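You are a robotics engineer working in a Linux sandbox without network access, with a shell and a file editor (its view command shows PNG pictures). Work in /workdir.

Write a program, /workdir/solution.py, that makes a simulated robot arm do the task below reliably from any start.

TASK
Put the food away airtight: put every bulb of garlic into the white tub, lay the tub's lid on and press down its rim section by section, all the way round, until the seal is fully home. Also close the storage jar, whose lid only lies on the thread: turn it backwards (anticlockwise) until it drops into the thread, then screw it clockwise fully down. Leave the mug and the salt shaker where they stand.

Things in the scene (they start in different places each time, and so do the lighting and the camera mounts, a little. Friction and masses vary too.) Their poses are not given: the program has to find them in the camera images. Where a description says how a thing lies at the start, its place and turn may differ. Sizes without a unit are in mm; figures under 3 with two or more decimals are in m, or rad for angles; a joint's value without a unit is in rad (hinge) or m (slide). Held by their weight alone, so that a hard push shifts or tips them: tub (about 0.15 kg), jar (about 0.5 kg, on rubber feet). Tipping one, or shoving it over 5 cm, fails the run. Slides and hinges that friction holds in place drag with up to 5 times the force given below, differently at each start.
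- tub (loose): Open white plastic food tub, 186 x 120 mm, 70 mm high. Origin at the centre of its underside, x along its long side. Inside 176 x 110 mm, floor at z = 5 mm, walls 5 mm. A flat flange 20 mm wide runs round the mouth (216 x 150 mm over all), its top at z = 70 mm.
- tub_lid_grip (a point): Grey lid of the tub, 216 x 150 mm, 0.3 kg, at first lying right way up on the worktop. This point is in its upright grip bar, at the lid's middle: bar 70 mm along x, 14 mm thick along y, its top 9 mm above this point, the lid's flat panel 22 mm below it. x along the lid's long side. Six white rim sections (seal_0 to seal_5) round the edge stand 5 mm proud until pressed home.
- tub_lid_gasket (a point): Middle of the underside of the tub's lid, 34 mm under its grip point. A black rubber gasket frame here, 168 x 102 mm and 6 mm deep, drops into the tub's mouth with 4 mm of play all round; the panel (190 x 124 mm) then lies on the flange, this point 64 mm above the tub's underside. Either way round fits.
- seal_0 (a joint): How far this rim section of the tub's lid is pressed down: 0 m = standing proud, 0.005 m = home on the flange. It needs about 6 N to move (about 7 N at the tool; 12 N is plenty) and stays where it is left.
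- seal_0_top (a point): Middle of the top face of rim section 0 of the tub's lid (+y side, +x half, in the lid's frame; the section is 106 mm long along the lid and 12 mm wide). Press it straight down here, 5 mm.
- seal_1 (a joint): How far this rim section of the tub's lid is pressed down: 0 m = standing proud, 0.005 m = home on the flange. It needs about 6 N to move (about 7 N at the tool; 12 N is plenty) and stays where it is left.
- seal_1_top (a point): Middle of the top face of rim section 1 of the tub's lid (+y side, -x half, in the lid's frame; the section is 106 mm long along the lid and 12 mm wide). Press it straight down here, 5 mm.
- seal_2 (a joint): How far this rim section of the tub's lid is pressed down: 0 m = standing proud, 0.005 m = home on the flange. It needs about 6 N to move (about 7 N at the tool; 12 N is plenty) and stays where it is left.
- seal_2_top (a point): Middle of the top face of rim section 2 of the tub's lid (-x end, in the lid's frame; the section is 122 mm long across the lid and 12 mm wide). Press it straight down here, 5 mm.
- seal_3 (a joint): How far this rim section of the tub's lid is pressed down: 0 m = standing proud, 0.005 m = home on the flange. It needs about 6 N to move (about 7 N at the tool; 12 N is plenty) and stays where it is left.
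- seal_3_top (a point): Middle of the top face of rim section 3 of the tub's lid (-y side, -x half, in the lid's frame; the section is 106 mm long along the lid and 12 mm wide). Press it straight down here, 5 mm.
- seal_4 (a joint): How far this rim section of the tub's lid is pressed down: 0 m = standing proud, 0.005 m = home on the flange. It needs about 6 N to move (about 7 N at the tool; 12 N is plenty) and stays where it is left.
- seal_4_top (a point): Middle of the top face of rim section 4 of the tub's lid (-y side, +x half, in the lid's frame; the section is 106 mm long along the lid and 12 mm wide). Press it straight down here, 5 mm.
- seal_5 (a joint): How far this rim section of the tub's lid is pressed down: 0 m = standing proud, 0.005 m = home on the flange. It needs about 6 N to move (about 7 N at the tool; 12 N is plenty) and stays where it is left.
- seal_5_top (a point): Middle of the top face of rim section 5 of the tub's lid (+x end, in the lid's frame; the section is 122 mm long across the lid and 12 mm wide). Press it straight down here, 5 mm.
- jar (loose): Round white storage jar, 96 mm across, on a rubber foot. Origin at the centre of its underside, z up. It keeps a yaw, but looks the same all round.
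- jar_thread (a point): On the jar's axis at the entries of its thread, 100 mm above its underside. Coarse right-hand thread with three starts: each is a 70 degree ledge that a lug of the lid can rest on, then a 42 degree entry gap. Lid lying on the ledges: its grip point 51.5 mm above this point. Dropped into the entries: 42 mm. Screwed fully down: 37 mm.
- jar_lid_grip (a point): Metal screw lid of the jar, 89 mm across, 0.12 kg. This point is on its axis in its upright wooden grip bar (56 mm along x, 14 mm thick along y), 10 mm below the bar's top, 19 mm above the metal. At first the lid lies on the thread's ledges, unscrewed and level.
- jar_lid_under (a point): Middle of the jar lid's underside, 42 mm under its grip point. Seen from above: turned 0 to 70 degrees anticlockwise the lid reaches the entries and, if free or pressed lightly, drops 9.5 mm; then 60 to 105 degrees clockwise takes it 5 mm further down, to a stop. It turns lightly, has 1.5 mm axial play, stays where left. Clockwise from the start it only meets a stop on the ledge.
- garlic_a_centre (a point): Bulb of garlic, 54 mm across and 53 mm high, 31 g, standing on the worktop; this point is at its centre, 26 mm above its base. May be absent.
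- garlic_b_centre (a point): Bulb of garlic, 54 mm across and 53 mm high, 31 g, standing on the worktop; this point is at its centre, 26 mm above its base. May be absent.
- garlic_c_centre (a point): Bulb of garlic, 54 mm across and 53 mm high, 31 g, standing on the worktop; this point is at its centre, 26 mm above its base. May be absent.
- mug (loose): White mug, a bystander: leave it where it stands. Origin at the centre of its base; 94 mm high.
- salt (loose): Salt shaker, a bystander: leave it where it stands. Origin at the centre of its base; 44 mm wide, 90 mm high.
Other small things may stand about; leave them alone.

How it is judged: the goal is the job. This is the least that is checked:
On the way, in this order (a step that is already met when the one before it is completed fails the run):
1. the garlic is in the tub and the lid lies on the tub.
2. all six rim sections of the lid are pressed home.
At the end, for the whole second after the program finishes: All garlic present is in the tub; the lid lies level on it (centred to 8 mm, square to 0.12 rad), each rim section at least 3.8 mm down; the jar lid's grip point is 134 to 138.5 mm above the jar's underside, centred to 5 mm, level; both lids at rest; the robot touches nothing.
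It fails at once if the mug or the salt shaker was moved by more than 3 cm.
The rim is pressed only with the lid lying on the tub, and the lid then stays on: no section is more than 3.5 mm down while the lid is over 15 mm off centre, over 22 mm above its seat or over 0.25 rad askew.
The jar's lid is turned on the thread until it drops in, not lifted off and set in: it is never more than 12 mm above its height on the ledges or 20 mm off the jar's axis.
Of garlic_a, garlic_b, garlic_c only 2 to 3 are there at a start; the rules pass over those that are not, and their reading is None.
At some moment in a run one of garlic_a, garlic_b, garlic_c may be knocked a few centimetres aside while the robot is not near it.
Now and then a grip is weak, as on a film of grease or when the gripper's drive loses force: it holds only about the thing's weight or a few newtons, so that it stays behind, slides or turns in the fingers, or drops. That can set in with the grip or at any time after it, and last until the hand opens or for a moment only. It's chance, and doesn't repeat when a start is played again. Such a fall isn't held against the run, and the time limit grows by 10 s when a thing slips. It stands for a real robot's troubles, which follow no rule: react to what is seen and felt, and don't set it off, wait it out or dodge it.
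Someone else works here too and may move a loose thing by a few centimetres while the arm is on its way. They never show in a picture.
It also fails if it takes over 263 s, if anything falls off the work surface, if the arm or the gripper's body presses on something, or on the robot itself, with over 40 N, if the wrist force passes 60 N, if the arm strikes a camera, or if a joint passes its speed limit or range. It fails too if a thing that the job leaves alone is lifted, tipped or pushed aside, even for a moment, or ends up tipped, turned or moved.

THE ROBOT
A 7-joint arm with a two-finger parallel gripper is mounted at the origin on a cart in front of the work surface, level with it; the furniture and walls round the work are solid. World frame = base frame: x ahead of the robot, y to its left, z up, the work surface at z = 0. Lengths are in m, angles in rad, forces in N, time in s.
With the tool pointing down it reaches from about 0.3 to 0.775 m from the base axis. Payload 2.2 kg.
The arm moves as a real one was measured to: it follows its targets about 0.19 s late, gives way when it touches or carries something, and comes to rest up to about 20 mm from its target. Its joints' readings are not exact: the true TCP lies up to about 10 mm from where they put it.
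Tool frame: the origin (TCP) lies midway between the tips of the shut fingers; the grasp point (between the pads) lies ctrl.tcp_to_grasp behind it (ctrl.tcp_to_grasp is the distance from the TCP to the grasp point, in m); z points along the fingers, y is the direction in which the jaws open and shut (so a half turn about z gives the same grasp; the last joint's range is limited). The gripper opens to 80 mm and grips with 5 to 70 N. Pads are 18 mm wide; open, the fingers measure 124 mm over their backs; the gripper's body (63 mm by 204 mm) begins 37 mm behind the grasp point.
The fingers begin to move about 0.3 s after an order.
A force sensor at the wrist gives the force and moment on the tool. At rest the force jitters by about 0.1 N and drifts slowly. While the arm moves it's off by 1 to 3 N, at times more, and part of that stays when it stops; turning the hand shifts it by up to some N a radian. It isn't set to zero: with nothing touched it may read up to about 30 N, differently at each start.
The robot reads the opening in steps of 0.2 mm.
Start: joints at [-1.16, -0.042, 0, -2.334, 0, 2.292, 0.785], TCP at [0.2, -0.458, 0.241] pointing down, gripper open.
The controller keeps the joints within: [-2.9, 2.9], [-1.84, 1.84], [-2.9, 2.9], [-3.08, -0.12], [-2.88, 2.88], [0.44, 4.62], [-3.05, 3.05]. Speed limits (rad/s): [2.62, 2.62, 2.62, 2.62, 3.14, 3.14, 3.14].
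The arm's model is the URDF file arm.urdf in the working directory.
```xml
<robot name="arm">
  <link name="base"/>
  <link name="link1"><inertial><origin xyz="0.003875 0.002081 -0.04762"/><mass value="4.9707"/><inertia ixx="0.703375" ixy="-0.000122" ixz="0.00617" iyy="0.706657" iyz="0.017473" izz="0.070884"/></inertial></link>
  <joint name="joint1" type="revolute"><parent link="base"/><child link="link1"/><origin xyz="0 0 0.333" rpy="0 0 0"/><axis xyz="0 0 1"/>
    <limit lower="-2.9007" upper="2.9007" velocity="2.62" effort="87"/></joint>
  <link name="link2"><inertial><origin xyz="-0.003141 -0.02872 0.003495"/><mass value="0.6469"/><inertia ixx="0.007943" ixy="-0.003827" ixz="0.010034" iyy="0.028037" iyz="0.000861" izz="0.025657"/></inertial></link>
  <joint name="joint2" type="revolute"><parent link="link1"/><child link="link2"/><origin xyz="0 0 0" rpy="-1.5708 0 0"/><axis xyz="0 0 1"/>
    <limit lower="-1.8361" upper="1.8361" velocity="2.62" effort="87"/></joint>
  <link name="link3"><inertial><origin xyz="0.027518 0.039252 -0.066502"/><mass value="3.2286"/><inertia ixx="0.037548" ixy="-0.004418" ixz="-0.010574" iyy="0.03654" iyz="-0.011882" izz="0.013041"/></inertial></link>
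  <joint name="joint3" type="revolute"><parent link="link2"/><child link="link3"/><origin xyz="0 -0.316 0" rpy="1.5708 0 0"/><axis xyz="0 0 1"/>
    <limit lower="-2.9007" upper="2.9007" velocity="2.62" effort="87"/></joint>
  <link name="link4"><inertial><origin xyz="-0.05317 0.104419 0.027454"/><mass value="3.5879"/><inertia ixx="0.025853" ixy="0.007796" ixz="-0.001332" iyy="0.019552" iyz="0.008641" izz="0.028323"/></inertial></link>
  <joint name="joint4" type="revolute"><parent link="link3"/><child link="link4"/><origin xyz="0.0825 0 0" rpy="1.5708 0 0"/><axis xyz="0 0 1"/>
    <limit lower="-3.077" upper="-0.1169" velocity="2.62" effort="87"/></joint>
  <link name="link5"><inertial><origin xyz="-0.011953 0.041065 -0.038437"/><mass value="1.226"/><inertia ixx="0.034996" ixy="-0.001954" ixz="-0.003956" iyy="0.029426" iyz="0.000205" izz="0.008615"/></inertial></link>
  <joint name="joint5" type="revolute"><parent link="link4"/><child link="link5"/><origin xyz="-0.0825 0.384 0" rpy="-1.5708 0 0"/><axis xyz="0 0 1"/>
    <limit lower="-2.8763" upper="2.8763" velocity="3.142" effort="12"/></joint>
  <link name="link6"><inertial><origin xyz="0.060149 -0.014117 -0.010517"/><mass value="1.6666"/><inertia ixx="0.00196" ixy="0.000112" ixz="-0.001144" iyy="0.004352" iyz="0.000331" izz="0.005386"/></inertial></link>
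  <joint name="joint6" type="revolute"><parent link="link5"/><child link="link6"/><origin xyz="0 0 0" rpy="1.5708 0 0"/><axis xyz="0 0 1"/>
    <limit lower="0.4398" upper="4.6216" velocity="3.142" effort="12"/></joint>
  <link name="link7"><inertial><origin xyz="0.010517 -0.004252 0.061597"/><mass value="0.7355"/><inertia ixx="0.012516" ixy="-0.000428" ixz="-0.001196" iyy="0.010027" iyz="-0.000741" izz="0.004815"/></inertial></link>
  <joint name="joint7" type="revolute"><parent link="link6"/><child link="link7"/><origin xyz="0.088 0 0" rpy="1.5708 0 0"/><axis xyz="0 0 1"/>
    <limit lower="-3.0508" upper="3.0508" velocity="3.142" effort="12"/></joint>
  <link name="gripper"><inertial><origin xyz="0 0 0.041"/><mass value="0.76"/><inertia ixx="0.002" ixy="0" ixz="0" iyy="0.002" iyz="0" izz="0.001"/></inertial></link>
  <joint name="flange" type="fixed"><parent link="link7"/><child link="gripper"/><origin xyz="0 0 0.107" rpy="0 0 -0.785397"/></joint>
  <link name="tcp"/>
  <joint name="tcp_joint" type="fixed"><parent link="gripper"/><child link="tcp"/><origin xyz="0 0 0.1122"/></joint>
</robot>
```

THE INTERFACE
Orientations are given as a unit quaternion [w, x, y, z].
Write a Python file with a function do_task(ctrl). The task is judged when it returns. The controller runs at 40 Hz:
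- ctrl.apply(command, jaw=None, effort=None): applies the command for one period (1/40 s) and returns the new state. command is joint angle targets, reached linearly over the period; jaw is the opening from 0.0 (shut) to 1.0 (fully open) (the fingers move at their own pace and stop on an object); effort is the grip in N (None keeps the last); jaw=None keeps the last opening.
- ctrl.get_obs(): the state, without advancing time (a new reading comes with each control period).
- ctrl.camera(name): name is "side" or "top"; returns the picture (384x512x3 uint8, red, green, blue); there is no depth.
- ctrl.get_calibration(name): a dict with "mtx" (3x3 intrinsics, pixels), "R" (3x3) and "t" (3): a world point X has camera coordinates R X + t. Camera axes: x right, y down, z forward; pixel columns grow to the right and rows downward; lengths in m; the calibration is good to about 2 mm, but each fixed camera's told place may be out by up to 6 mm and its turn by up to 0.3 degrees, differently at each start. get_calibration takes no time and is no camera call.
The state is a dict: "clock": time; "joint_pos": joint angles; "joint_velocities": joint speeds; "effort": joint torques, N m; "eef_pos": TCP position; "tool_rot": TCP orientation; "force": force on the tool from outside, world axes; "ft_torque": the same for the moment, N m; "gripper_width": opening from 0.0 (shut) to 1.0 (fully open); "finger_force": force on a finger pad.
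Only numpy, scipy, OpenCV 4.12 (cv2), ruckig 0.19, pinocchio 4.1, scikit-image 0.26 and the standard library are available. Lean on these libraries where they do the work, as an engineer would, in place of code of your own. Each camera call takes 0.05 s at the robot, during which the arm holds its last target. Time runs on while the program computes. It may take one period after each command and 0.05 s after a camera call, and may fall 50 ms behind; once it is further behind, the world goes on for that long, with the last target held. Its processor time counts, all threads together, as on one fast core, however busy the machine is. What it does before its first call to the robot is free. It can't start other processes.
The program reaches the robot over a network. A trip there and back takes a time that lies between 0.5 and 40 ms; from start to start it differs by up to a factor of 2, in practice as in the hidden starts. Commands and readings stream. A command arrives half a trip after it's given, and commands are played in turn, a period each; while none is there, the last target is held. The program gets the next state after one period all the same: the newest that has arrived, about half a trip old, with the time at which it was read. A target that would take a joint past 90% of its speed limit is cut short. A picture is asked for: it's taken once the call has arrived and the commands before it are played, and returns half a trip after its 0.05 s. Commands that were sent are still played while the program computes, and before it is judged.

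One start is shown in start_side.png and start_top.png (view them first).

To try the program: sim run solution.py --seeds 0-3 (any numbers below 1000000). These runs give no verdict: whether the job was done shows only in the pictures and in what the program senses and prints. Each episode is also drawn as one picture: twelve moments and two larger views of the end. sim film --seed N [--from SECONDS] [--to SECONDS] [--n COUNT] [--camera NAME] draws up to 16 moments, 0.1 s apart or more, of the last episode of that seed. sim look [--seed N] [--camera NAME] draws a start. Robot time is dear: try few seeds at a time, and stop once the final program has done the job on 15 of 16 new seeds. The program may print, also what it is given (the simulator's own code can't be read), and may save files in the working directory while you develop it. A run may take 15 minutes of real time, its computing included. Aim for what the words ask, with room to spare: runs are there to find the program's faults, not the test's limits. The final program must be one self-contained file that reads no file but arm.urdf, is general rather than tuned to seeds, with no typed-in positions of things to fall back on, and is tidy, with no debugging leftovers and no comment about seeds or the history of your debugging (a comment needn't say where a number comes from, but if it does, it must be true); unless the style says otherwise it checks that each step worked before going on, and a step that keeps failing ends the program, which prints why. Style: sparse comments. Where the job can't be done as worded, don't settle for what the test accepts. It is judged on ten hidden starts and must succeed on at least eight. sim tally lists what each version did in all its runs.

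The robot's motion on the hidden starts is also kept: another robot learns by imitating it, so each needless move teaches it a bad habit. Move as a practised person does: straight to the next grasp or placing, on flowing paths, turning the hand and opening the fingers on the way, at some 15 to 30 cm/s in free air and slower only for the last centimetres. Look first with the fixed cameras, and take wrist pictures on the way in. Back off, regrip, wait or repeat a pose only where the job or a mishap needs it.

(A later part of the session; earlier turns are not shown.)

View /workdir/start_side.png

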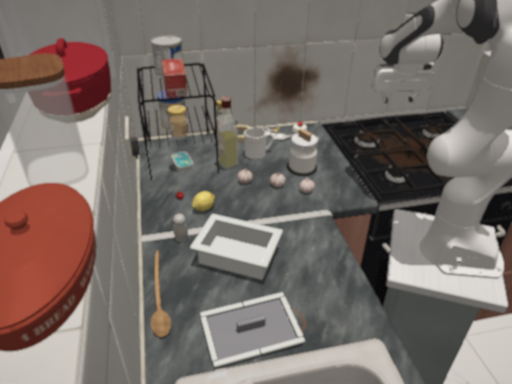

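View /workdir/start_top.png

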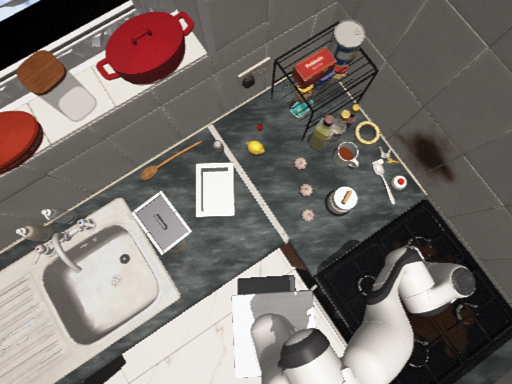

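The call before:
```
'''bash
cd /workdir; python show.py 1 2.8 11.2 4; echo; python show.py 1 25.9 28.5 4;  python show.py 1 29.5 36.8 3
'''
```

```text
2.86 [ 381.6 -268.4  213.6] e [-3.4  7.3 -2.4] yaw 1.594 1.591 tilt [-4.1  2.9] F [ 1.0  0.4 -1.5] M [ 0.2 -9.6 -1.2] w50.0 ff0 push None
2.96 [ 380.6 -267.7  198.2] e [-4.9  7.5 -4.3] yaw 1.594 1.591 tilt [-6.3  4.5] F [-1.9 -0.5 -2.4] M [ 1.2  1.2 -1.7] w50.0 ff0 push None
3.06 [ 382.3 -271.6  188.7] e [-3.3  3.6 -2.4] yaw 1.589 1.591 tilt [-3.4  2.4] F [-0.9 -1.6 -1.6] M [-8.1  1.3 -1.7] w50.0 ff0 push None
3.16 [ 384.2 -274.2  177.6] e [-1.4  1.1 -0.5] yaw 1.586 1.591 tilt [-1.3  0.9] F [-0.0 -1.3 -0.6] M [-7.7  0.5 -2.3] w50.0 ff0 push None
3.26 [ 385.5 -275.2  162.9] e [-0.1  0.0 -0.3] yaw 1.587 1.591 tilt [-2.0  1.4] F [ 0.1 -0.3 -1.9] M [-6.1  0.7 -2.2] w50.0 ff0 push None
3.36 [ 386.1 -275.6  149.1] e [ 0.5 -0.4 -1.0] yaw 1.587 1.591 tilt [-2.8  1.9] F [-1.8 -0.8 -2.7] M [-5.3  1.6 -1.9] w50.0 ff0 push None
3.46 [ 386.2 -275.7  142.0] e [ 0.6 -0.4 -0.9] yaw 1.588 1.591 tilt [-2.7  1.8] F [-0.1 -0.2  0.1] M [ 1.8 -0.5  0.4] w50.0 ff0 push None
3.56 [ 386.3 -275.7  141.9] e [ 0.7 -0.5  0.2] yaw 1.588 1.591 tilt [-1.4  0.9] F [-0.3 -0.3  0.5] M [ 0.4  1.9 -0.2] w50.0 ff0 push None
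3.66 [ 386.2 -275.7  142.7] e [ 0.6 -0.5  0.8] yaw 1.588 1.591 tilt [-0.2  0.0] F [ 0.1 -0.3  1.0] M [ 0.1 -1.5 -0.0] w50.0 ff0 push None
3.76 [ 385.7 -275.4  140.0] e [ 0.1 -0.1  0.2] yaw 1.588 1.591 tilt [-1.0  0.6] F [0.2 0.0 0.6] M [1.4 1.4 0.5] w50.0 ff0 push None
3.86 [ 385.5 -275.2  136.2] e [-0.1  0.1 -0.6] yaw 1.588 1.591 tilt [-1.8  1.2] F [-0.4  0.1  0.5] M [ 1.2  1.7 -0.5] w50.0 ff0 push None
3.96 [ 385.6 -275.3  133.0] e [-0.0 -0.0 -0.8] yaw 1.589 1.591 tilt [-1.8  1.2] F [-0.5  0.0  0.2] M [ 1.1  0.7 -0.1] w50.0 ff0 push None
4.06 [ 385.8 -275.4  130.1] e [ 0.2 -0.2 -0.7] yaw 1.589 1.591 tilt [-1.5  1.0] F [0.1 0.3 1.0] M [1.1 1.7 0.5] w50.0 ff0 push None
4.16 [ 386.1 -275.6  127.6] e [ 0.5 -0.4 -0.1] yaw 1.589 1.591 tilt [-0.6  0.3] F [-1.9  1.9  9.4] M [40.8 36.8  1.5] w50.0 ff5 push None
4.40 [ 386.4 -275.3  134.1] e [ 0.8 -0.1  1.2] yaw 1.590 1.591 tilt [ 3.9 -3.0] F [-0.3 -0.5  1.4] M [-4.9  0.3 -0.4] w50.0 ff0 push 3.0
4.50 [ 385.3 -274.2  133.5] e [-0.3  1.0 -0.7] yaw 1.590 1.591 tilt [-0.8  0.4] F [-0.2 -0.1  1.4] M [-1.5  2.7 -0.6] w49.2 ff0 push 3.0
4.60 [ 385.1 -273.9  132.7] e [-0.5  1.3 -0.9] yaw 1.590 1.591 tilt [-2.2  1.4] F [1.5 0.4 3.9] M [ 11.3 -36.4   1.2] w41.6 ff2 push 3.0
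4.70 [ 386.0 -274.5  132.7] e [ 0.4  0.7 -0.2] yaw 1.590 1.591 tilt [ 0.8 -0.7] F [ 2.1 -0.1  2.9] M [  7.2 -50.8   0.4] w32.0 ff1 push 3.0
4.80 [ 386.2 -274.7  132.8] e [ 0.7  0.6 -0.0] yaw 1.591 1.591 tilt [ 1.2 -1.0] F [1.4 0.3 2.5] M [  3.4 -34.8   0.4] w22.1 ff1 push 3.0
4.90 [ 386.2 -274.7  132.8] e [ 0.6  0.6 -0.0] yaw 1.591 1.591 tilt [ 1.2 -1.0] F [0.4 0.5 3.0] M [ 16.1 -14.8   3.6] w13.8 ff30 push 3.0
5.00 [ 386.2 -274.7  132.8] e [ 0.6  0.6 -0.0] yaw 1.591 1.592 tilt [ 1.1 -1.0] F [0.4 0.4 3.0] M [ 14.0 -16.9   0.5] w13.8 ff30 push 3.0
5.10 [ 386.2 -274.7  132.8] e [ 0.6  0.6 -0.0] yaw 1.591 1.601 tilt [ 1.1 -1.0] F [0.4 0.7 2.7] M [ 13.1 -17.4  -0.9] w13.8 ff30 push 3.0
5.20 [ 386.2 -274.7  132.8] e [ 0.6  0.6 -0.0] yaw 1.603 1.646 tilt [ 1.1 -1.0] F [0.0 0.2 3.0] M [  4.2 -10.8  -6.0] w13.8 ff30 push 3.0
5.30 [ 386.2 -274.7  132.8] e [ 0.6  0.5 -0.0] yaw 1.653 1.721 tilt [ 1.1 -1.0] F [-0.5 -0.3  3.3] M [ 7.7 -0.9 -5.2] w13.8 ff30 push 3.0
5.40 [ 386.1 -274.8  132.8] e [ 0.6  0.5 -0.0] yaw 1.728 1.801 tilt [ 1.1 -0.9] F [-0.8 -0.1  2.6] M [11.6  1.9 -2.9] w13.8 ff30 push 3.0
5.50 [ 385.9 -274.9  132.7] e [ 0.4  0.4 -0.1] yaw 1.806 1.881 tilt [ 0.6 -0.6] F [-0.8 -0.1  3.5] M [12.0  4.7 -4.5] w13.8 ff30 push 3.0
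5.60 [ 385.9 -274.9  132.7] e [ 0.3  0.4 -0.0] yaw 1.884 1.961 tilt [ 0.6 -0.6] F [-0.8  1.0  3.9] M [13.2  9.9 -4.1] w13.8 ff30 push 3.0
5.70 [ 385.8 -274.8  132.6] e [ 0.2  0.4 -0.1] yaw 1.963 2.041 tilt [-0.0 -0.1] F [-1.5 -0.1  4.7] M [ 7.4 14.4 -4.4] w13.8 ff30 push 3.0
5.80 [ 385.7 -274.8  132.7] e [0.1 0.4 0.0] yaw 2.043 2.121 tilt [-0.2  0.0] F [-1.2  0.3  4.8] M [ 7.6 18.0 -3.9] w13.8 ff30 push 3.0
5.90 [ 385.1 -274.7  132.7] e [-0.5  0.5  0.0] yaw 2.121 2.201 tilt [-2.1  1.4] F [-4.7  0.9  5.4] M [  8.3  84.5 -18.1] w13.8 ff30 push 3.0
6.00 [ 384.5 -275.2  132.8] e [-1.1  0.0  0.1] yaw 2.198 2.281 tilt [-2.8  1.9] F [-2.0 -1.6  3.6] M [-11.5   9.4 -16.3] w13.8 ff30 push 3.0
6.10 [ 384.5 -275.3  132.8] e [-1.1 -0.0  0.0] yaw 2.277 2.361 tilt [-2.7  1.9] F [-1.7 -0.6  3.6] M [-18.7  16.4 -15.7] w13.8 ff30 push 3.0
6.20 [ 384.5 -275.3  132.8] e [-1.1 -0.1  0.0] yaw 2.357 2.441 tilt [-2.6  1.8] F [-1.8 -0.5  3.7] M [-22.5  14.1 -15.1] w13.8 ff30 push 3.0
6.30 [ 384.6 -275.4  132.8] e [-1.0 -0.1  0.0] yaw 2.438 2.521 tilt [-2.2  1.5] F [-1.2 -1.4  2.8] M [-21.4  13.7 -14.2] w13.8 ff30 push 3.0
6.40 [ 384.6 -275.4  132.8] e [-1.0 -0.1  0.0] yaw 2.518 2.601 tilt [-2.2  1.5] F [-1.4 -0.6  3.9] M [-24.5  10.0 -14.5] w13.8 ff30 push 3.0
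6.50 [ 384.7 -275.5  132.9] e [-0.9 -0.2  0.1] yaw 2.598 2.681 tilt [-1.6  1.1] F [-1.3 -2.0  2.4] M [-22.7   7.0 -13.5] w13.8 ff30 push 3.0
6.60 [ 384.7 -275.5  132.9] e [-0.9 -0.2  0.0] yaw 2.679 2.761 tilt [-1.5  1.0] F [-1.7 -1.5  2.4] M [-21.7   6.7 -13.1] w13.8 ff30 push 3.0
6.70 [ 384.8 -275.5  132.9] e [-0.8 -0.3  0.0] yaw 2.759 2.841 tilt [-1.4  0.9] F [-2.5 -3.2  3.4] M [-23.1   2.8 -12.2] w13.8 ff30 push 3.0
6.80 [ 384.8 -275.5  132.9] e [-0.8 -0.3  0.0] yaw 2.839 2.921 tilt [-1.3  0.8] F [-2.0 -1.5  1.8] M [-22.5   1.1 -11.8] w13.8 ff30 push 3.0
6.90 [ 384.8 -275.5  132.9] e [-0.8 -0.3  0.0] yaw 2.919 3.001 tilt [-1.3  0.8] F [-1.5 -2.2  2.7] M [-21.4   0.4 -11.8] w13.8 ff30 push 3.0
7.00 [ 384.9 -275.6  133.0] e [-0.7 -0.3  0.0] yaw 2.999 3.081 tilt [-0.9  0.6] F [-1.7 -2.4  2.6] M [-20.3  -1.5  -9.9] w13.8 ff30 push 3.0
7.10 [ 384.9 -275.6  133.0] e [-0.7 -0.3 -0.0] yaw 3.078 3.161 tilt [-0.9  0.6] F [-1.6 -2.0  3.0] M [-19.2  -1.9  -6.3] w13.8 ff30 push 3.0
7.20 [ 384.9 -275.6  133.0] e [-0.7 -0.3 -0.0] yaw 3.123 3.236 tilt [-0.9  0.6] F [-1.6 -2.2  2.6] M [-18.9  -3.6  -8.9] w13.8 ff30 push 3.0
7.30 [ 384.9 -275.6  133.0] e [-0.7 -0.3  0.0] yaw 3.141 3.281 tilt [-0.9  0.6] F [-1.3 -2.8  2.7] M [-20.0  -4.5  -9.6] w13.8 ff30 push 3.0
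7.40 [ 384.9 -275.6  133.0] e [-0.7 -0.3 -0.0] yaw -3.136 3.291 tilt [-0.9  0.6] F [-1.2 -2.6  2.9] M [-18.7  -3.5 -10.1] w13.8 ff30 push 3.0
7.50 [ 384.9 -275.6  133.0] e [-0.7 -0.3  0.0] yaw -3.134 3.291 tilt [-0.9  0.6] F [-1.3 -2.4  3.1] M [-19.2  -4.3  -9.5] w13.8 ff30 push 3.0
7.60 [ 384.9 -275.6  133.0] e [-0.7 -0.3  0.0] yaw -3.133 3.291 tilt [-0.9  0.6] F [-1.2 -2.4  3.0] M [-18.7  -4.0  -9.8] w13.8 ff30 push 3.0
7.70 [ 384.9 -275.6  133.0] e [-0.7 -0.3 -0.0] yaw -3.132 3.291 tilt [-0.9  0.6] F [-1.2 -2.6  2.9] M [-19.8  -4.3  -9.8] w13.8 ff30 push 3.0
7.80 [ 384.9 -275.6  133.0] e [-0.7 -0.3 -0.0] yaw -3.132 3.291 tilt [-0.9  0.6] F [-1.4 -2.5  3.2] M [-18.7  -3.4 -10.4] w13.8 ff30 push 3.0
7.90 [ 384.9 -275.6  133.0] e [-0.7 -0.3 -0.0] yaw -3.132 3.291 tilt [-0.9  0.6] F [-1.3 -2.5  2.9] M [-19.7  -4.8  -9.9] w13.8 ff30 push 3.0
8.00 [ 384.9 -275.6  133.0] e [-0.7 -0.3 -0.0] yaw -3.132 3.291 tilt [-0.9  0.6] F [-1.2 -2.4  3.1] M [-18.9  -4.2  -9.7] w13.8 ff30 push 3.0
8.10 [ 384.9 -275.6  133.0] e [-0.7 -0.3  0.0] yaw -3.132 3.291 tilt [-0.9  0.6] F [-1.3 -2.5  3.0] M [-19.0  -3.8 -10.2] w13.8 ff30 push 3.0
8.20 [ 384.9 -275.6  133.0] e [-0.7 -0.3  0.0] yaw -3.132 3.291 tilt [-0.9  0.6] F [-1.2 -2.4  2.9] M [-19.1  -4.1 -10.5] w13.8 ff30 push 3.0
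8.30 [ 384.9 -275.6  133.0] e [-0.7 -0.3  0.0] yaw -3.132 3.291 tilt [-0.9  0.6] F [-1.2 -2.5  3.0] M [-19.0  -3.4 -10.8] w13.8 ff30 push 3.0
8.40 [ 384.9 -275.6  133.0] e [-0.7 -0.3 -0.0] yaw -3.132 3.291 tilt [-0.9  0.6] F [-1.1 -2.5  3.0] M [-19.2  -5.0 -10.7] w13.8 ff30 push 3.0
8.50 [ 384.9 -275.6  133.0] e [-0.7 -0.3 -0.0] yaw -3.132 3.290 tilt [-0.9  0.6] F [-1.0 -2.4  3.0] M [-19.1  -4.4 -11.5] w13.8 ff30 push 3.0
8.60 [ 384.9 -275.6  133.0] e [-0.7 -0.3 -0.0] yaw -3.132 3.274 tilt [-0.9  0.6] F [-1.3 -2.4  2.9] M [-18.5  -3.6 -10.9] w13.8 ff30 push 3.0
8.70 [ 384.9 -275.6  133.0] e [-0.7 -0.3  0.0] yaw -3.132 3.216 tilt [-0.9  0.6] F [-1.3 -2.4  3.0] M [-19.2  -4.1 -11.1] w13.8 ff30 push 3.0
8.80 [ 384.9 -275.6  133.0] e [-0.7 -0.3  0.0] yaw -3.132 3.124 tilt [-0.9  0.6] F [-1.4 -2.4  2.8] M [-19.5  -3.0 -11.1] w13.8 ff30 push 3.0
8.90 [ 384.9 -275.6  133.0] e [-0.7 -0.3  0.0] yaw 3.123 3.024 tilt [-0.9  0.5] F [-1.1 -2.1  2.7] M [ -3.9 -17.6  16.7] w13.8 ff30 push 3.0
9.00 [ 384.9 -275.6  133.0] e [-0.7 -0.4  0.0] yaw 3.039 2.924 tilt [-0.8  0.5] F [-0.8 -2.2  2.6] M [ -5.2 -20.3  13.8] w13.8 ff30 push 3.0
9.10 [ 385.0 -275.4  133.0] e [-0.6 -0.2  0.0] yaw 2.935 2.824 tilt [-0.7  0.5] F [-0.4 -1.4  2.7] M [ 10.3 -31.1  13.5] w13.8 ff30 push 3.0
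9.20 [ 385.4 -275.0  133.0] e [-0.2  0.2 -0.0] yaw 2.831 2.724 tilt [-0.5  0.5] F [ 0.3 -0.5  3.5] M [  9.0 -28.7  12.0] w13.8 ff30 push 3.0
9.30 [ 385.5 -274.8  133.0] e [-0.1  0.5 -0.0] yaw 2.731 2.624 tilt [-0.5  0.6] F [0.0 0.8 3.1] M [ 29.9 -24.2  14.8] w13.8 ff30 push 3.0
9.40 [ 385.9 -274.4  133.0] e [ 0.3  0.9 -0.0] yaw 2.632 2.524 tilt [-0.5  0.6] F [-1.2  1.5  2.4] M [ 46.9 -12.5  15.6] w13.8 ff30 push 3.0
9.50 [ 386.1 -274.1  133.0] e [ 0.5  1.2 -0.0] yaw 2.533 2.424 tilt [-0.5  0.6] F [-0.5  1.5  2.2] M [ 49.6 -24.8  14.3] w13.8 ff30 push 3.0
9.60 [ 386.1 -274.0  133.0] e [ 0.5  1.3 -0.0] yaw 2.432 2.324 tilt [-0.5  0.7] F [0.3 1.8 2.5] M [ 45.3 -46.4  11.7] w13.8 ff30 push 3.0
9.70 [ 386.2 -274.0  132.6] e [ 0.6  1.3 -0.4] yaw 2.331 2.224 tilt [-0.4  0.6] F [1.7 0.8 2.3] M [ 40.8 -54.4   9.5] w13.8 ff30 push 3.0
9.80 [ 386.4 -274.2  132.1] e [ 0.8  1.1 -0.7] yaw 2.230 2.124 tilt [ 0.7 -0.2] F [1.6 0.0 3.2] M [ 30.9 -55.7   7.9] w13.8 ff30 push 3.0
9.90 [ 386.6 -274.3  131.4] e [ 1.0  1.0 -0.8] yaw 2.130 2.024 tilt [ 1.3 -0.6] F [ 1.8 -0.1  2.4] M [ 25.4 -64.6   8.7] w13.8 ff30 push 3.0
10.00 [ 386.5 -274.2  131.3] e [ 1.0  1.0 -0.2] yaw 2.029 1.924 tilt [ 1.1 -0.5] F [ 2.2  0.5 -0.4] M [  8.8 -56.3   4.4] w13.8 ff30 push 3.0
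10.10 [ 386.6 -274.3  130.4] e [ 1.0  1.0 -1.0] yaw 1.929 1.824 tilt [ 1.2 -0.6] F [ 3.0 -0.0  2.6] M [  9.7 -58.7   7.2] w13.8 ff30 push 3.0
10.20 [ 386.9 -274.4  129.8] e [ 1.3  0.9 -1.0] yaw 1.829 1.724 tilt [ 2.2 -1.2] F [2.6 0.6 4.0] M [ 17.0 -62.6   7.3] w13.8 ff30 push 3.0
10.30 [ 386.8 -274.4  129.8] e [ 1.2  0.9 -0.2] yaw 1.729 1.630 tilt [ 2.1 -1.2] F [ 3.1 -1.4  0.3] M [ -2.5 -49.6   3.4] w13.8 ff30 push 3.0
10.40 [ 386.8 -274.3  129.5] e [ 1.2  0.9 -0.2] yaw 1.635 1.569 tilt [ 1.7 -0.9] F [ 2.7 -0.8 -0.0] M [-15.5 -60.3  -0.6] w13.8 ff30 push 3.0
10.50 [ 387.0 -274.5  128.5] e [ 1.4  0.8 -1.2] yaw 1.578 1.550 tilt [ 2.4 -1.4] F [ 1.5 -0.3  5.3] M [  8.7 -24.2   1.1] w13.8 ff30 push 3.0
10.60 [ 387.0 -274.5  128.5] e [ 1.4  0.8 -0.1] yaw 1.563 1.564 tilt [ 2.5 -1.5] F [ 1.6 -0.4  4.0] M [  5.0 -31.3   1.6] w13.8 ff30 push None
10.70 [ 387.0 -274.5  128.6] e [1.4 0.7 0.0] yaw 1.562 1.564 tilt [ 2.6 -1.5] F [ 1.3 -0.2  3.2] M [  7.0 -32.5   2.5] w13.8 ff30 push None
10.80 [ 387.1 -274.6  128.7] e [1.5 0.7 0.1] yaw 1.561 1.564 tilt [ 2.7 -1.7] F [0.8 0.2 2.2] M [ 14.8 -21.3  -1.0] w13.8 ff30 push None
10.90 [ 387.1 -274.6  128.7] e [1.5 0.7 0.1] yaw 1.564 1.564 tilt [ 2.7 -1.7] F [0.9 0.1 2.5] M [  9.8 -18.3  -1.2] w13.9 ff9 push None
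11.00 [ 386.9 -274.9  128.7] e [1.3 0.4 0.1] yaw 1.566 1.564 tilt [ 2.7 -1.7] F [-0.1 -0.2  1.9] M [ 4.4  2.7 -0.3] w20.6 ff1 push None
11.10 [ 386.6 -275.2  128.7] e [1.0 0.0 0.1] yaw 1.565 1.564 tilt [ 2.6 -1.8] F [-0.2 -0.1  2.0] M [ 2.5  2.9 -1.2] w30.1 ff1 push None
11.20 [ 386.6 -275.4  129.9] e [ 1.0 -0.1 -0.0] yaw 1.565 1.564 tilt [ 2.9 -2.0] F [-0.1  0.0  0.2] M [ 0.8  2.1 -0.7] w40.1 ff0 push None

26.01 [509.8 302.6  84.5] e [-1.9 -3.0 -6.3] yaw -0.476 -0.464 tilt [-7.5 -4.1] F [-0.6 -0.5 -1.1] M [-9.8 -1.3 -5.1] w60.0 ff0 push None
26.11 [510.5 302.4  78.6] e [-1.3 -3.5 -6.8] yaw -0.471 -0.465 tilt [-6.8 -4.0] F [-0.3 -0.9 -1.8] M [-12.9  -0.8   2.3] w60.0 ff0 push None
26.21 [511.6 304.3  80.2] e [-0.2 -1.7 -3.0] yaw -0.469 -0.465 tilt [-3.0 -1.8] F [ 0.1 -0.6 -0.2] M [-10.8  -1.1   1.6] w60.0 ff0 push None
26.31 [511.7 306.0  79.6] e [-0.2 -0.0  0.3] yaw -0.467 -0.465 tilt [-1.6 -1.0] F [ 0.1 -0.6  0.5] M [-10.2   0.4   2.3] w60.0 ff0 push None
26.41 [511.0 306.2  70.3] e [-0.9  0.2  0.8] yaw -0.466 -0.465 tilt [-2.4 -1.5] F [-1.5 -0.9  0.1] M [-9.6  1.4  1.7] w60.0 ff0 push None
26.51 [510.3 305.8  54.2] e [-1.6 -0.2 -1.0] yaw -0.466 -0.465 tilt [-3.5 -2.2] F [-0.8 -0.5 -1.3] M [-13.2   1.7   2.2] w60.0 ff0 push None
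26.61 [510.0 305.6  37.6] e [-1.9 -0.4 -2.7] yaw -0.466 -0.465 tilt [-3.9 -2.4] F [-0.5 -0.4 -1.8] M [-13.5  -0.5   1.1] w60.0 ff0 push None
26.71 [510.3 305.8  23.9] e [-1.5 -0.2 -2.8] yaw -0.466 -0.465 tilt [-3.4 -2.1] F [-1.6 -1.1 -1.0] M [-12.5   0.5   1.7] w60.0 ff0 push None
26.94 [513.9 308.8  15.0] e [2.1 2.8 1.5] yaw -0.466 -0.465 tilt [2.1 1.1] F [0.3 0.2 1.7] M [-2.4 -0.6  1.5] w60.0 ff0 push 3.0
27.04 [513.1 308.3  14.6] e [ 1.3  2.3 -0.1] yaw -0.466 -0.465 tilt [0.3 0.1] F [0.3 0.6 1.4] M [ 2.8 -0.7  0.3] w60.0 ff0 push 3.0
27.14 [511.6 307.5  13.4] e [-0.2  1.5 -1.5] yaw -0.466 -0.465 tilt [-2.5 -1.6] F [0.4 0.0 0.7] M [-0.0  0.9 -0.2] w54.6 ff0 push 3.0
27.24 [510.8 306.9  12.6] e [-1.1  0.9 -1.2] yaw -0.466 -0.465 tilt [-3.4 -2.1] F [0.4 0.3 1.0] M [ 1.1  0.6 -0.3] w45.2 ff0 push 3.0
27.34 [510.9 306.8  12.3] e [-0.9  0.8 -0.5] yaw -0.467 -0.465 tilt [-1.9 -1.2] F [0.9 0.8 1.6] M [15.9 -6.5 -0.6] w35.3 ff0 push 3.0
27.44 [511.4 307.1  12.1] e [-0.4  1.1 -0.2] yaw -0.467 -0.465 tilt [0.8 0.4] F [0.9 1.5 2.1] M [ 27.5 -13.4  -0.3] w25.5 ff1 push 3.0
27.54 [511.5 307.0  12.1] e [-0.4  1.1 -0.1] yaw -0.467 -0.465 tilt [1.2 0.5] F [-5.0 -6.8 11.4] M [-146.3  119.8   12.0] w15.4 ff9 push 3.0
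27.64 [511.3 306.3  12.1] e [-0.5  0.3 -0.0] yaw -0.466 -0.465 tilt [ 0.0 -0.5] F [-0.2  0.4  3.6] M [18.3  2.8  4.6] w13.6 ff61 push 3.0
27.74 [511.4 306.3  12.1] e [-0.5  0.3  0.0] yaw -0.466 -0.465 tilt [ 0.1 -0.4] F [-0.1  0.9  2.7] M [31.2 -1.6  3.5] w13.6 ff61 push None
27.84 [511.8 306.5  12.9] e [-0.1  0.5  0.1] yaw -0.466 -0.465 tilt [1.1 0.2] F [ 0.3  0.1 -3.0] M [ 0.3  0.8 -0.3] w13.6 ff60 push None
27.94 [512.5 306.9  17.8] e [ 0.7  0.9 -0.2] yaw -0.466 -0.465 tilt [2.2 0.9] F [ 0.4 -0.3 -3.9] M [ 1.4  0.7 -0.4] w13.6 ff60 push None
28.04 [513.2 307.3  31.2] e [1.4 1.3 0.3] yaw -0.466 -0.465 tilt [2.9 1.3] F [ 0.8  0.3 -4.2] M [ 1.5  0.2 -1.3] w13.6 ff60 push None
28.14 [513.6 307.6  52.0] e [1.8 1.6 1.5] yaw -0.466 -0.465 tilt [3.5 1.6] F [ 1.4  0.9 -2.1] M [ 1.8 -0.8 -0.1] w13.6 ff60 push None
28.24 [513.6 307.5  74.9] e [1.7 1.6 2.6] yaw -0.466 -0.465 tilt [3.7 1.8] F [ 1.1  0.0 -2.1] M [ 1.4 -0.5 -0.4] w13.6 ff60 push None
28.34 [513.1 307.2  96.6] e [1.3 1.3 2.6] yaw -0.466 -0.457 tilt [3.3 1.6] F [ 1.6  0.3 -2.0] M [ 5.2 -0.6 -1.5] w13.6 ff60 push None
28.44 [511.5 304.3 113.7] e [0.6 0.6 1.5] yaw -0.457 -0.428 tilt [2.3 1.0] F [ 1.0  1.1 -1.6] M [16.6 -5.0 -1.8] w13.6 ff60 push None
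29.50 [433.1 114.6 102.5] e [-0.9 -0.9 -2.7] yaw 0.186 0.176 tilt [-1.5 -0.4] F [ 0.4  1.7 -4.0] M [ 0.8 -2.1 -2.8] w13.6 ff60 push None
29.57 [433.1 115.1  98.3] e [-0.9 -0.1 -3.3] yaw 0.182 0.176 tilt [-2.3 -0.5] F [ 0.6  1.3 -4.1] M [-0.5  6.9 -3.4] w13.6 ff60 push None
29.65 [433.6 115.3  98.8] e [-0.4  0.1 -2.3] yaw 0.179 0.176 tilt [-0.9 -0.2] F [ 0.5  1.2 -3.0] M [-0.1  4.3 -2.0] w13.6 ff60 push None
29.73 [434.3 115.5 100.8] e [ 0.4  0.3 -0.3] yaw 0.179 0.176 tilt [2.3 0.6] F [ 0.4  1.6 -2.3] M [-1.3  4.4 -2.6] w13.6 ff60 push None
29.80 [434.9 115.6 102.6] e [0.9 0.4 1.6] yaw 0.179 0.176 tilt [4.6 1.2] F [ 0.1  1.1 -2.3] M [-2.6  5.0 -2.4] w13.6 ff60 push None
29.95 [434.9 115.7 103.3] e [1.0 0.4 2.2] yaw 0.179 0.176 tilt [5.0 1.3] F [ 0.3  1.0 -2.7] M [-4.5 10.6 -2.4] w13.6 ff60 push None
30.09 [433.8 115.1 102.6] e [-0.1 -0.1  1.6] yaw 0.179 0.176 tilt [3.5 0.9] F [ 0.2  1.1 -2.5] M [-3.7  6.9 -3.3] w13.6 ff60 push None
30.17 [433.6 115.0 102.3] e [-0.3 -0.2  1.3] yaw 0.179 0.176 tilt [2.9 0.8] F [ 0.2  1.0 -2.5] M [-4.1  6.6 -3.7] w13.6 ff60 push None
30.24 [433.5 114.9 102.2] e [-0.4 -0.3  1.1] yaw 0.179 0.176 tilt [2.6 0.7] F [ 0.3  1.2 -2.5] M [-3.5  5.9 -2.2] w13.6 ff60 push None
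30.32 [433.5 114.9 102.2] e [-0.5 -0.3  1.1] yaw 0.179 0.176 tilt [2.5 0.7] F [ 0.3  1.1 -2.3] M [-3.5  4.7 -1.7] w13.6 ff60 push None
30.39 [433.5 114.9 102.2] e [-0.5 -0.3  1.1] yaw 0.179 0.176 tilt [2.5 0.7] F [ 0.0  0.0 -0.0] M [-0.8 -0.6 -0.6] w13.6 ff60 push None
30.47 [433.4 114.9 102.1] e [-0.5 -0.3  1.1] yaw 0.178 0.176 tilt [2.3 0.6] F [ 0.3 -0.1  0.4] M [ 0.3 -1.7  0.4] w13.6 ff60 push None
30.54 [433.1 114.8 100.7] e [-0.8 -0.4  1.0] yaw 0.178 0.176 tilt [0.7 0.2] F [ 0.0 -0.3  0.9] M [-0.9 -0.3  0.7] w13.6 ff60 push None
30.62 [433.0 114.8  96.5] e [-0.9 -0.4  0.7] yaw 0.178 0.176 tilt [-0.4 -0.0] F [ 0.2 -0.4  1.6] M [-0.7 -1.7 -0.1] w13.6 ff60 push None
30.69 [433.0 114.8  90.9] e [-0.9 -0.4  0.2] yaw 0.178 0.176 tilt [-1.0 -0.2] F [-0.6  0.1 -0.7] M [-0.2 -0.1 -0.3] w13.6 ff60 push None
30.77 [433.1 114.8  86.3] e [-0.8 -0.4  0.0] yaw 0.178 0.176 tilt [-1.1 -0.2] F [-1.4  0.1 -2.1] M [ 0.2 -1.0  0.0] w13.6 ff60 push None
30.84 [433.4 114.9  84.7] e [-0.5 -0.3  0.3] yaw 0.178 0.176 tilt [-0.7 -0.1] F [-0.0 -0.0 -1.6] M [ 0.0 -4.3 -0.2] w13.6 ff60 push None
30.92 [433.9 115.0  85.3] e [ 0.0 -0.2  0.6] yaw 0.178 0.176 tilt [0.8 0.2] F [ 0.5 -0.3 -0.9] M [ 0.2 -2.4  0.0] w13.6 ff60 push None
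30.99 [434.2 115.1  85.7] e [ 0.3 -0.1  0.5] yaw 0.178 0.176 tilt [1.7 0.5] F [ 0.2 -0.3 -0.3] M [ 1.8 -3.7 -0.5] w13.6 ff60 push None
31.07 [433.9 115.0  84.4] e [-0.1 -0.2  0.3] yaw 0.178 0.176 tilt [0.5 0.2] F [-0.1  0.1 -0.4] M [-0.6 -0.5 -0.4] w13.6 ff60 push None
31.14 [433.5 114.9  82.0] e [-0.4 -0.3  0.1] yaw 0.178 0.176 tilt [-0.6 -0.1] F [-0.4 -0.1 -1.3] M [ 0.2  1.4 -0.3] w13.6 ff60 push None
31.22 [433.3 114.9  79.8] e [-0.6 -0.4  0.2] yaw 0.178 0.176 tilt [-0.7 -0.1] F [-0.3 -0.1 -0.3] M [-6.1 -5.9 -2.8] w13.6 ff60 push None
31.29 [433.4 114.9  77.9] e [-0.5 -0.3  0.5] yaw 0.177 0.176 tilt [-0.1  0.0] F [-0.1  0.1 -0.3] M [-5.4 -1.3 -3.1] w13.6 ff60 push None
31.37 [433.6 115.0  76.0] e [-0.3 -0.3  0.9] yaw 0.177 0.176 tilt [0.4 0.2] F [-0.2  0.2  0.1] M [-3.7 -1.3 -1.9] w13.6 ff60 push None
31.44 [434.1 115.1  75.2] e [ 0.2 -0.1  2.3] yaw 0.177 0.176 tilt [1.4 0.4] F [-2.4 -0.6  7.6] M [-64.5  52.7  -7.6] w13.6 ff60 push 3.0
31.52 [434.7 115.2  75.4] e [ 0.8 -0.0  4.8] yaw 0.176 0.176 tilt [2.5 0.7] F [-1.2 -0.3  4.9] M [-42.3  33.8  -8.0] w13.6 ff60 push 3.0
31.59 [434.7 115.2  75.7] e [ 0.7 -0.0  0.4] yaw 0.176 0.176 tilt [2.1 0.6] F [0.1 0.5 1.0] M [-8.3  7.2  1.0] w13.6 ff60 push 3.0
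31.67 [434.5 115.1  75.7] e [ 0.6 -0.1  0.2] yaw 0.176 0.176 tilt [1.4 0.4] F [0.1 0.1 0.5] M [-8.2  0.6  1.7] w13.6 ff60 push 3.0
31.74 [434.5 115.1  75.7] e [ 0.6 -0.1 -0.0] yaw 0.176 0.176 tilt [1.4 0.4] F [ 0.0 -0.0  0.9] M [-9.7  3.6  1.3] w13.6 ff60 push 3.0
31.82 [434.5 115.1  75.7] e [ 0.6 -0.1 -0.1] yaw 0.176 0.176 tilt [1.3 0.4] F [0.2 0.4 1.4] M [-5.8 -2.4  1.7] w13.6 ff60 push 3.0
31.89 [434.5 115.1  75.7] e [ 0.6 -0.1 -0.1] yaw 0.176 0.176 tilt [1.2 0.4] F [0.3 0.5 1.4] M [-5.5 -2.6  1.0] w13.6 ff60 push None
31.97 [434.5 115.1  75.7] e [ 0.6 -0.1 -0.0] yaw 0.176 0.176 tilt [1.2 0.4] F [0.3 0.5 1.5] M [-4.8 -2.6  0.8] w13.6 ff60 push None
32.04 [434.5 115.1  75.7] e [ 0.6 -0.1 -0.0] yaw 0.176 0.176 tilt [1.2 0.4] F [0.3 0.4 1.5] M [-4.9 -3.1  1.9] w13.6 ff60 push None
32.12 [434.5 115.1  75.7] e [ 0.6 -0.1 -0.0] yaw 0.176 0.176 tilt [1.2 0.4] F [0.3 0.5 1.3] M [-5.2 -3.3  1.8] w13.6 ff60 push None
32.19 [434.5 115.1  75.7] e [ 0.6 -0.1 -0.0] yaw 0.176 0.176 tilt [1.2 0.4] F [-0.1 -0.2  2.6] M [ 0.1 -1.8 -0.8] w16.4 ff0 push None
32.27 [434.5 115.1  75.7] e [ 0.6 -0.1 -0.0] yaw 0.176 0.176 tilt [1.2 0.4] F [-0.3 -0.0  2.6] M [ 1.0 -2.5 -0.3] w22.9 ff0 push None
32.34 [434.5 115.1  75.7] e [ 0.6 -0.1 -0.0] yaw 0.176 0.176 tilt [1.3 0.4] F [-0.3  0.1  2.5] M [ 1.3  0.4 -0.1] w30.1 ff0 push None
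32.42 [434.6 115.2  76.5] e [ 0.7 -0.1  0.1] yaw 0.176 0.176 tilt [1.7 0.5] F [-0.5  0.4  1.4] M [ 1.4 -0.2  0.1] w37.0 ff0 push None
32.49 [435.0 115.3  80.3] e [1.1 0.0 0.7] yaw 0.176 0.176 tilt [2.2 0.6] F [-0.6  0.3  0.9] M [ 1.9 -0.1 -0.7] w39.4 ff0 push None
32.71 [435.6 115.4 110.6] e [1.7 0.2 4.7] yaw 0.176 0.176 tilt [5.8 1.5] F [-0.6 -0.5  2.1] M [ 4.0 -6.7 -0.5] w40.0 ff0 push None
32.78 [435.1 115.3 121.4] e [ 0.9 -0.4  6.2] yaw 0.176 0.176 tilt [5.9 1.5] F [-1.0  0.4  4.3] M [-0.3  6.0 -1.2] w40.0 ff0 push None
32.86 [435.5 116.5 127.9] e [ 0.4 -0.9  6.2] yaw 0.175 0.176 tilt [6.9 1.8] F [-1.1 -1.1  5.1] M [-12.6   7.8  -1.5] w37.9 ff0 push None
32.93 [437.9 121.9 128.0] e [ 0.0 -0.8  4.2] yaw 0.175 0.176 tilt [6.2 1.7] F [-1.1 -1.0  4.0] M [-12.3   6.5  -0.3] w31.6 ff0 push None
33.01 [442.7 131.9 125.4] e [-0.0  0.0  1.4] yaw 0.175 0.176 tilt [4.5 1.3] F [-2.6  0.2  3.7] M [-8.9  6.2 -0.7] w24.3 ff0 push None
33.08 [449.6 145.4 123.4] e [ 0.3  1.1 -0.6] yaw 0.175 0.176 tilt [3.0 1.0] F [-1.1 -1.4  2.3] M [-1.5  1.5 -0.4] w16.9 ff0 push None
33.16 [457.4 159.8 122.5] e [ 0.8  1.8 -1.5] yaw 0.175 0.176 tilt [2.2 0.8] F [-0.9  1.2  2.9] M [ 3.9 -1.4 -0.6] w9.5 ff0 push None
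33.23 [464.9 173.2 122.6] e [ 1.1  1.7 -1.4] yaw 0.175 0.176 tilt [1.8 0.7] F [ 0.1 -0.1  3.6] M [ 8.8 -5.1 -0.2] w2.8 ff0 push None
33.31 [470.8 183.7 123.3] e [ 1.1  0.9 -0.7] yaw 0.174 0.176 tilt [1.7 0.7] F [0.8 0.0 3.1] M [12.4 -6.6 -0.3] w0.6 ff0 push None
33.38 [474.4 190.1 123.3] e [ 0.6 -0.4  0.0] yaw 0.174 0.176 tilt [1.4 0.6] F [-0.2  0.8  2.7] M [11.3 -5.7 -0.9] w0.4 ff0 push None
33.46 [475.4 192.5 120.2] e [-0.4 -1.7  0.2] yaw 0.173 0.176 tilt [-0.7 -0.2] F [0.6 0.9 3.6] M [ 6.6 -4.3 -0.2] w0.4 ff0 push None
33.60 [475.1 192.9 106.6] e [-1.3 -2.5 -0.6] yaw 0.174 0.176 tilt [-3.3 -1.2] F [-0.6  0.1  2.4] M [-2.2  1.0 -0.2] w0.4 ff0 push None
33.75 [475.7 193.8  93.1] e [-0.7 -1.6 -3.5] yaw 0.176 0.176 tilt [-2.7 -1.0] F [-0.4  0.3  1.2] M [ 1.9 -0.7 -0.4] w0.4 ff0 push None
33.83 [476.1 194.4  91.1] e [-0.3 -0.9 -3.9] yaw 0.177 0.176 tilt [-2.8 -1.0] F [0.4 0.4 1.3] M [ 3.4 -5.1  0.3] w0.4 ff0 push None
33.90 [476.7 194.9  92.4] e [ 0.3 -0.4 -2.6] yaw 0.177 0.176 tilt [-0.5 -0.1] F [-0.2 -0.3  0.7] M [ 0.4  1.0 -0.6] w0.4 ff0 push None
33.98 [477.1 195.1  94.3] e [ 0.7 -0.3 -0.7] yaw 0.177 0.176 tilt [1.1 0.5] F [ 0.0 -0.9  0.3] M [-1.8  1.7 -0.4] w0.4 ff0 push None
34.05 [477.3 195.2  95.5] e [ 1.0 -0.2  0.7] yaw 0.176 0.176 tilt [2.1 0.9] F [ 0.2 -0.4  1.7] M [ 1.7 -4.0 -0.2] w0.4 ff0 push None
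34.12 [477.1 195.1  94.9] e [ 0.7 -0.3  1.3] yaw 0.176 0.176 tilt [1.1 0.5] F [-0.3 -0.7  0.5] M [-2.9  5.2 -0.3] w0.4 ff0 push None
34.20 [476.7 194.9  93.9] e [ 0.3 -0.4  1.3] yaw 0.176 0.176 tilt [-0.7 -0.2] F [-0.5 -0.6  0.6] M [-1.6  2.4  0.7] w0.4 ff0 push None
34.27 [476.4 194.8  92.6] e [ 0.0 -0.6  1.2] yaw 0.176 0.176 tilt [-1.7 -0.6] F [-0.5 -0.5  1.0] M [-2.1  1.7 -0.2] w0.4 ff0 push None
34.35 [476.3 194.8  91.1] e [-0.1 -0.6  0.9] yaw 0.176 0.176 tilt [-1.9 -0.7] F [-0.0 -0.8  0.6] M [-1.6  0.6 -0.3] w0.4 ff0 push None
34.42 [476.3 194.7  89.7] e [-0.1 -0.6  0.5] yaw 0.176 0.176 tilt [-1.8 -0.6] F [ 0.0 -0.5  0.3] M [-1.4  0.7 -0.7] w0.4 ff0 push None
34.50 [476.3 194.7  88.3] e [-0.1 -0.6  0.2] yaw 0.176 0.176 tilt [-1.7 -0.6] F [ 0.2 -0.3  0.8] M [-1.3  1.2 -0.6] w0.4 ff0 push None
34.58 [476.2 194.7  87.0] e [-0.2 -0.6  0.1] yaw 0.176 0.176 tilt [-1.6 -0.6] F [-0.2 -0.5  1.1] M [-1.9  1.6  0.6] w0.4 ff0 push None
34.65 [476.2 194.7  85.9] e [-0.2 -0.7  0.1] yaw 0.176 0.176 tilt [-1.5 -0.5] F [-0.1 -0.5  1.1] M [-1.8  0.7 -0.2] w0.4 ff0 push None
34.73 [476.2 194.7  84.8] e [-0.2 -0.7  0.1] yaw 0.176 0.176 tilt [-1.4 -0.5] F [-0.2 -0.6  0.8] M [-1.3  1.4  0.0] w0.4 ff0 push None
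34.80 [476.1 194.7  83.8] e [-0.2 -0.7  0.3] yaw 0.176 0.176 tilt [-1.2 -0.4] F [-0.2 -0.7  0.8] M [-1.1  1.0  0.2] w0.4 ff0 push None
34.88 [476.1 194.7  82.7] e [-0.3 -0.7  0.3] yaw 0.176 0.176 tilt [-1.0 -0.3] F [ 0.1 -0.8  0.6] M [-1.7  0.7  0.5] w0.4 ff0 push None
34.95 [476.2 194.7  82.4] e [-0.1 -0.6  1.1] yaw 0.176 0.176 tilt [-0.5 -0.1] F [-1.9 -1.4  5.4] M [-21.4  44.1  -0.0] w0.4 ff2 push 3.6
35.02 [476.3 194.7  82.5] e [-0.1 -0.6  0.4] yaw 0.176 0.176 tilt [-0.4 -0.1] F [-1.7 -1.6  3.2] M [-21.9  30.7  -0.3] w0.4 ff1 push 4.5
35.10 [476.2 194.7  82.4] e [-0.1 -0.6  0.0] yaw 0.176 0.176 tilt [-0.6 -0.2] F [-0.5 -0.8  3.4] M [-12.0  11.1   0.1] w0.4 ff1 push 5.4
35.17 [476.2 194.7  82.3] e [-0.2 -0.6 -0.1] yaw 0.176 0.176 tilt [-0.8 -0.3] F [-0.8 -0.9  6.7] M [-13.6  19.3  -0.1] w0.4 ff3 push 6.3
35.25 [476.2 194.7  82.3] e [-0.2 -0.7 -0.1] yaw 0.176 0.176 tilt [-0.9 -0.3] F [-1.2 -1.0  7.5] M [-16.7  22.6  -0.3] w0.4 ff3 push 7.2
35.33 [476.2 194.7  82.3] e [-0.2 -0.7 -0.0] yaw 0.176 0.176 tilt [-0.9 -0.3] F [-1.2 -1.0  7.8] M [-16.6  23.3  -0.1] w0.4 ff3 push 8.1
35.40 [476.1 194.7  82.3] e [-0.2 -0.7 -0.0] yaw 0.176 0.176 tilt [-0.9 -0.3] F [-1.3 -0.9  8.2] M [-17.2  25.2  -0.5] w0.4 ff4 push 9.0
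35.48 [476.1 194.7  82.2] e [-0.3 -0.7 -0.1] yaw 0.176 0.176 tilt [-1.1 -0.3] F [-1.6 -1.0 10.3] M [-18.0  32.7  -0.7] w0.4 ff5 push 9.9
35.55 [476.1 194.7  82.2] e [-0.3 -0.7 -0.1] yaw 0.176 0.176 tilt [-1.1 -0.4] F [-1.9 -1.0 11.3] M [-17.9  36.3  -0.0] w0.4 ff5 push 10.8
35.62 [476.1 194.7  82.2] e [-0.3 -0.7 -0.0] yaw 0.176 0.176 tilt [-1.1 -0.4] F [-1.8 -1.0 11.4] M [-17.5  36.2   0.2] w0.4 ff5 push 11.7
35.70 [476.1 194.7  82.1] e [-0.3 -0.7 -0.0] yaw 0.176 0.176 tilt [-1.2 -0.4] F [-1.9 -1.0 12.6] M [-17.9  39.2  -0.7] w0.4 ff6 push 12.6
35.77 [476.0 194.6  81.9] e [-0.4 -0.7 -0.2] yaw 0.176 0.176 tilt [-1.5 -0.5] F [-0.6 -0.6 12.9] M [-10.3  11.1  -0.0] w0.4 ff6 push 13.5
35.85 [475.9 194.6  81.5] e [-0.5 -0.7 -0.6] yaw 0.176 0.176 tilt [-1.8 -0.6] F [ 1.1  0.1 12.8] M [  1.7 -24.3   0.1] w0.4 ff6 push 14.4
35.92 [475.9 194.6  81.0] e [-0.5 -0.7 -0.8] yaw 0.176 0.176 tilt [-1.7 -0.6] F [ 0.5  0.2 13.6] M [  3.0 -18.9  -0.4] w0.4 ff6 push 15.3
36.00 [475.9 194.6  79.8] e [-0.5 -0.7 -1.7] yaw 0.176 0.176 tilt [-1.5 -0.5] F [ 0.9 -0.1 13.7] M [  6.1 -28.1  -0.2] w0.4 ff6 push 16.2
36.08 [475.9 194.6  78.0] e [-0.5 -0.7 -2.8] yaw 0.176 0.176 tilt [-1.7 -0.6] F [ 1.5  0.3 13.7] M [  8.2 -34.3  -0.4] w0.4 ff6 push 17.1
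36.15 [475.9 195.1  76.8] e [-0.5 -0.2 -2.5] yaw 0.177 0.176 tilt [-1.6 -0.5] F [-2.4 -1.1 18.9] M [-27.1  47.5  -0.3] w0.4 ff9 push 17.1
36.23 [475.7 195.5  76.6] e [-0.6  0.2 -0.8] yaw 0.177 0.176 tilt [-1.6 -0.5] F [-0.6 -0.5 20.6] M [-10.6  11.2  -0.3] w0.4 ff10 push 17.1
36.30 [475.7 195.5  76.7] e [-0.6  0.2 -0.0] yaw 0.177 0.176 tilt [-1.6 -0.5] F [-0.7 -0.7 19.5] M [-18.1   8.6   0.2] w0.4 ff9 push 17.1
36.38 [475.7 195.5  76.7] e [-0.6  0.2  0.0] yaw 0.177 0.176 tilt [-1.6 -0.5] F [-0.5 -1.0 19.5] M [-19.9   8.0  -0.3] w0.4 ff9 push 17.1
36.45 [475.8 195.5  76.7] e [-0.6  0.2  0.0] yaw 0.177 0.176 tilt [-1.5 -0.5] F [-0.6 -1.1 19.1] M [-22.0   7.8   0.1] w0.4 ff9 push None
36.52 [476.4 195.6  77.6] e [0.0 0.3 0.8] yaw 0.176 0.176 tilt [0.4 0.2] F [-0.1 -0.6  0.7] M [-1.2  3.7 -5.8] w0.4 ff0 push None
36.60 [477.0 195.9  79.1] e [0.7 0.5 1.0] yaw 0.176 0.176 tilt [2.7 1.1] F [-0.7 -0.7  0.1] M [-3.4 -0.4  0.4] w0.4 ff0 push None
36.67 [477.6 196.1  83.5] e [1.3 0.8 1.1] yaw 0.176 0.176 tilt [4.5 1.8] F [ 0.1 -0.7  0.7] M [-1.3 -1.6 -0.4] w0.4 ff0 push None
36.75 [476.7 195.9  90.1] e [1.7 0.8 1.2] yaw 0.176 0.176 tilt [4.7 1.9] F [ 1.0 -0.2  1.0] M [ 0.6 -8.9  1.0] w0.4 ff0 push None
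```

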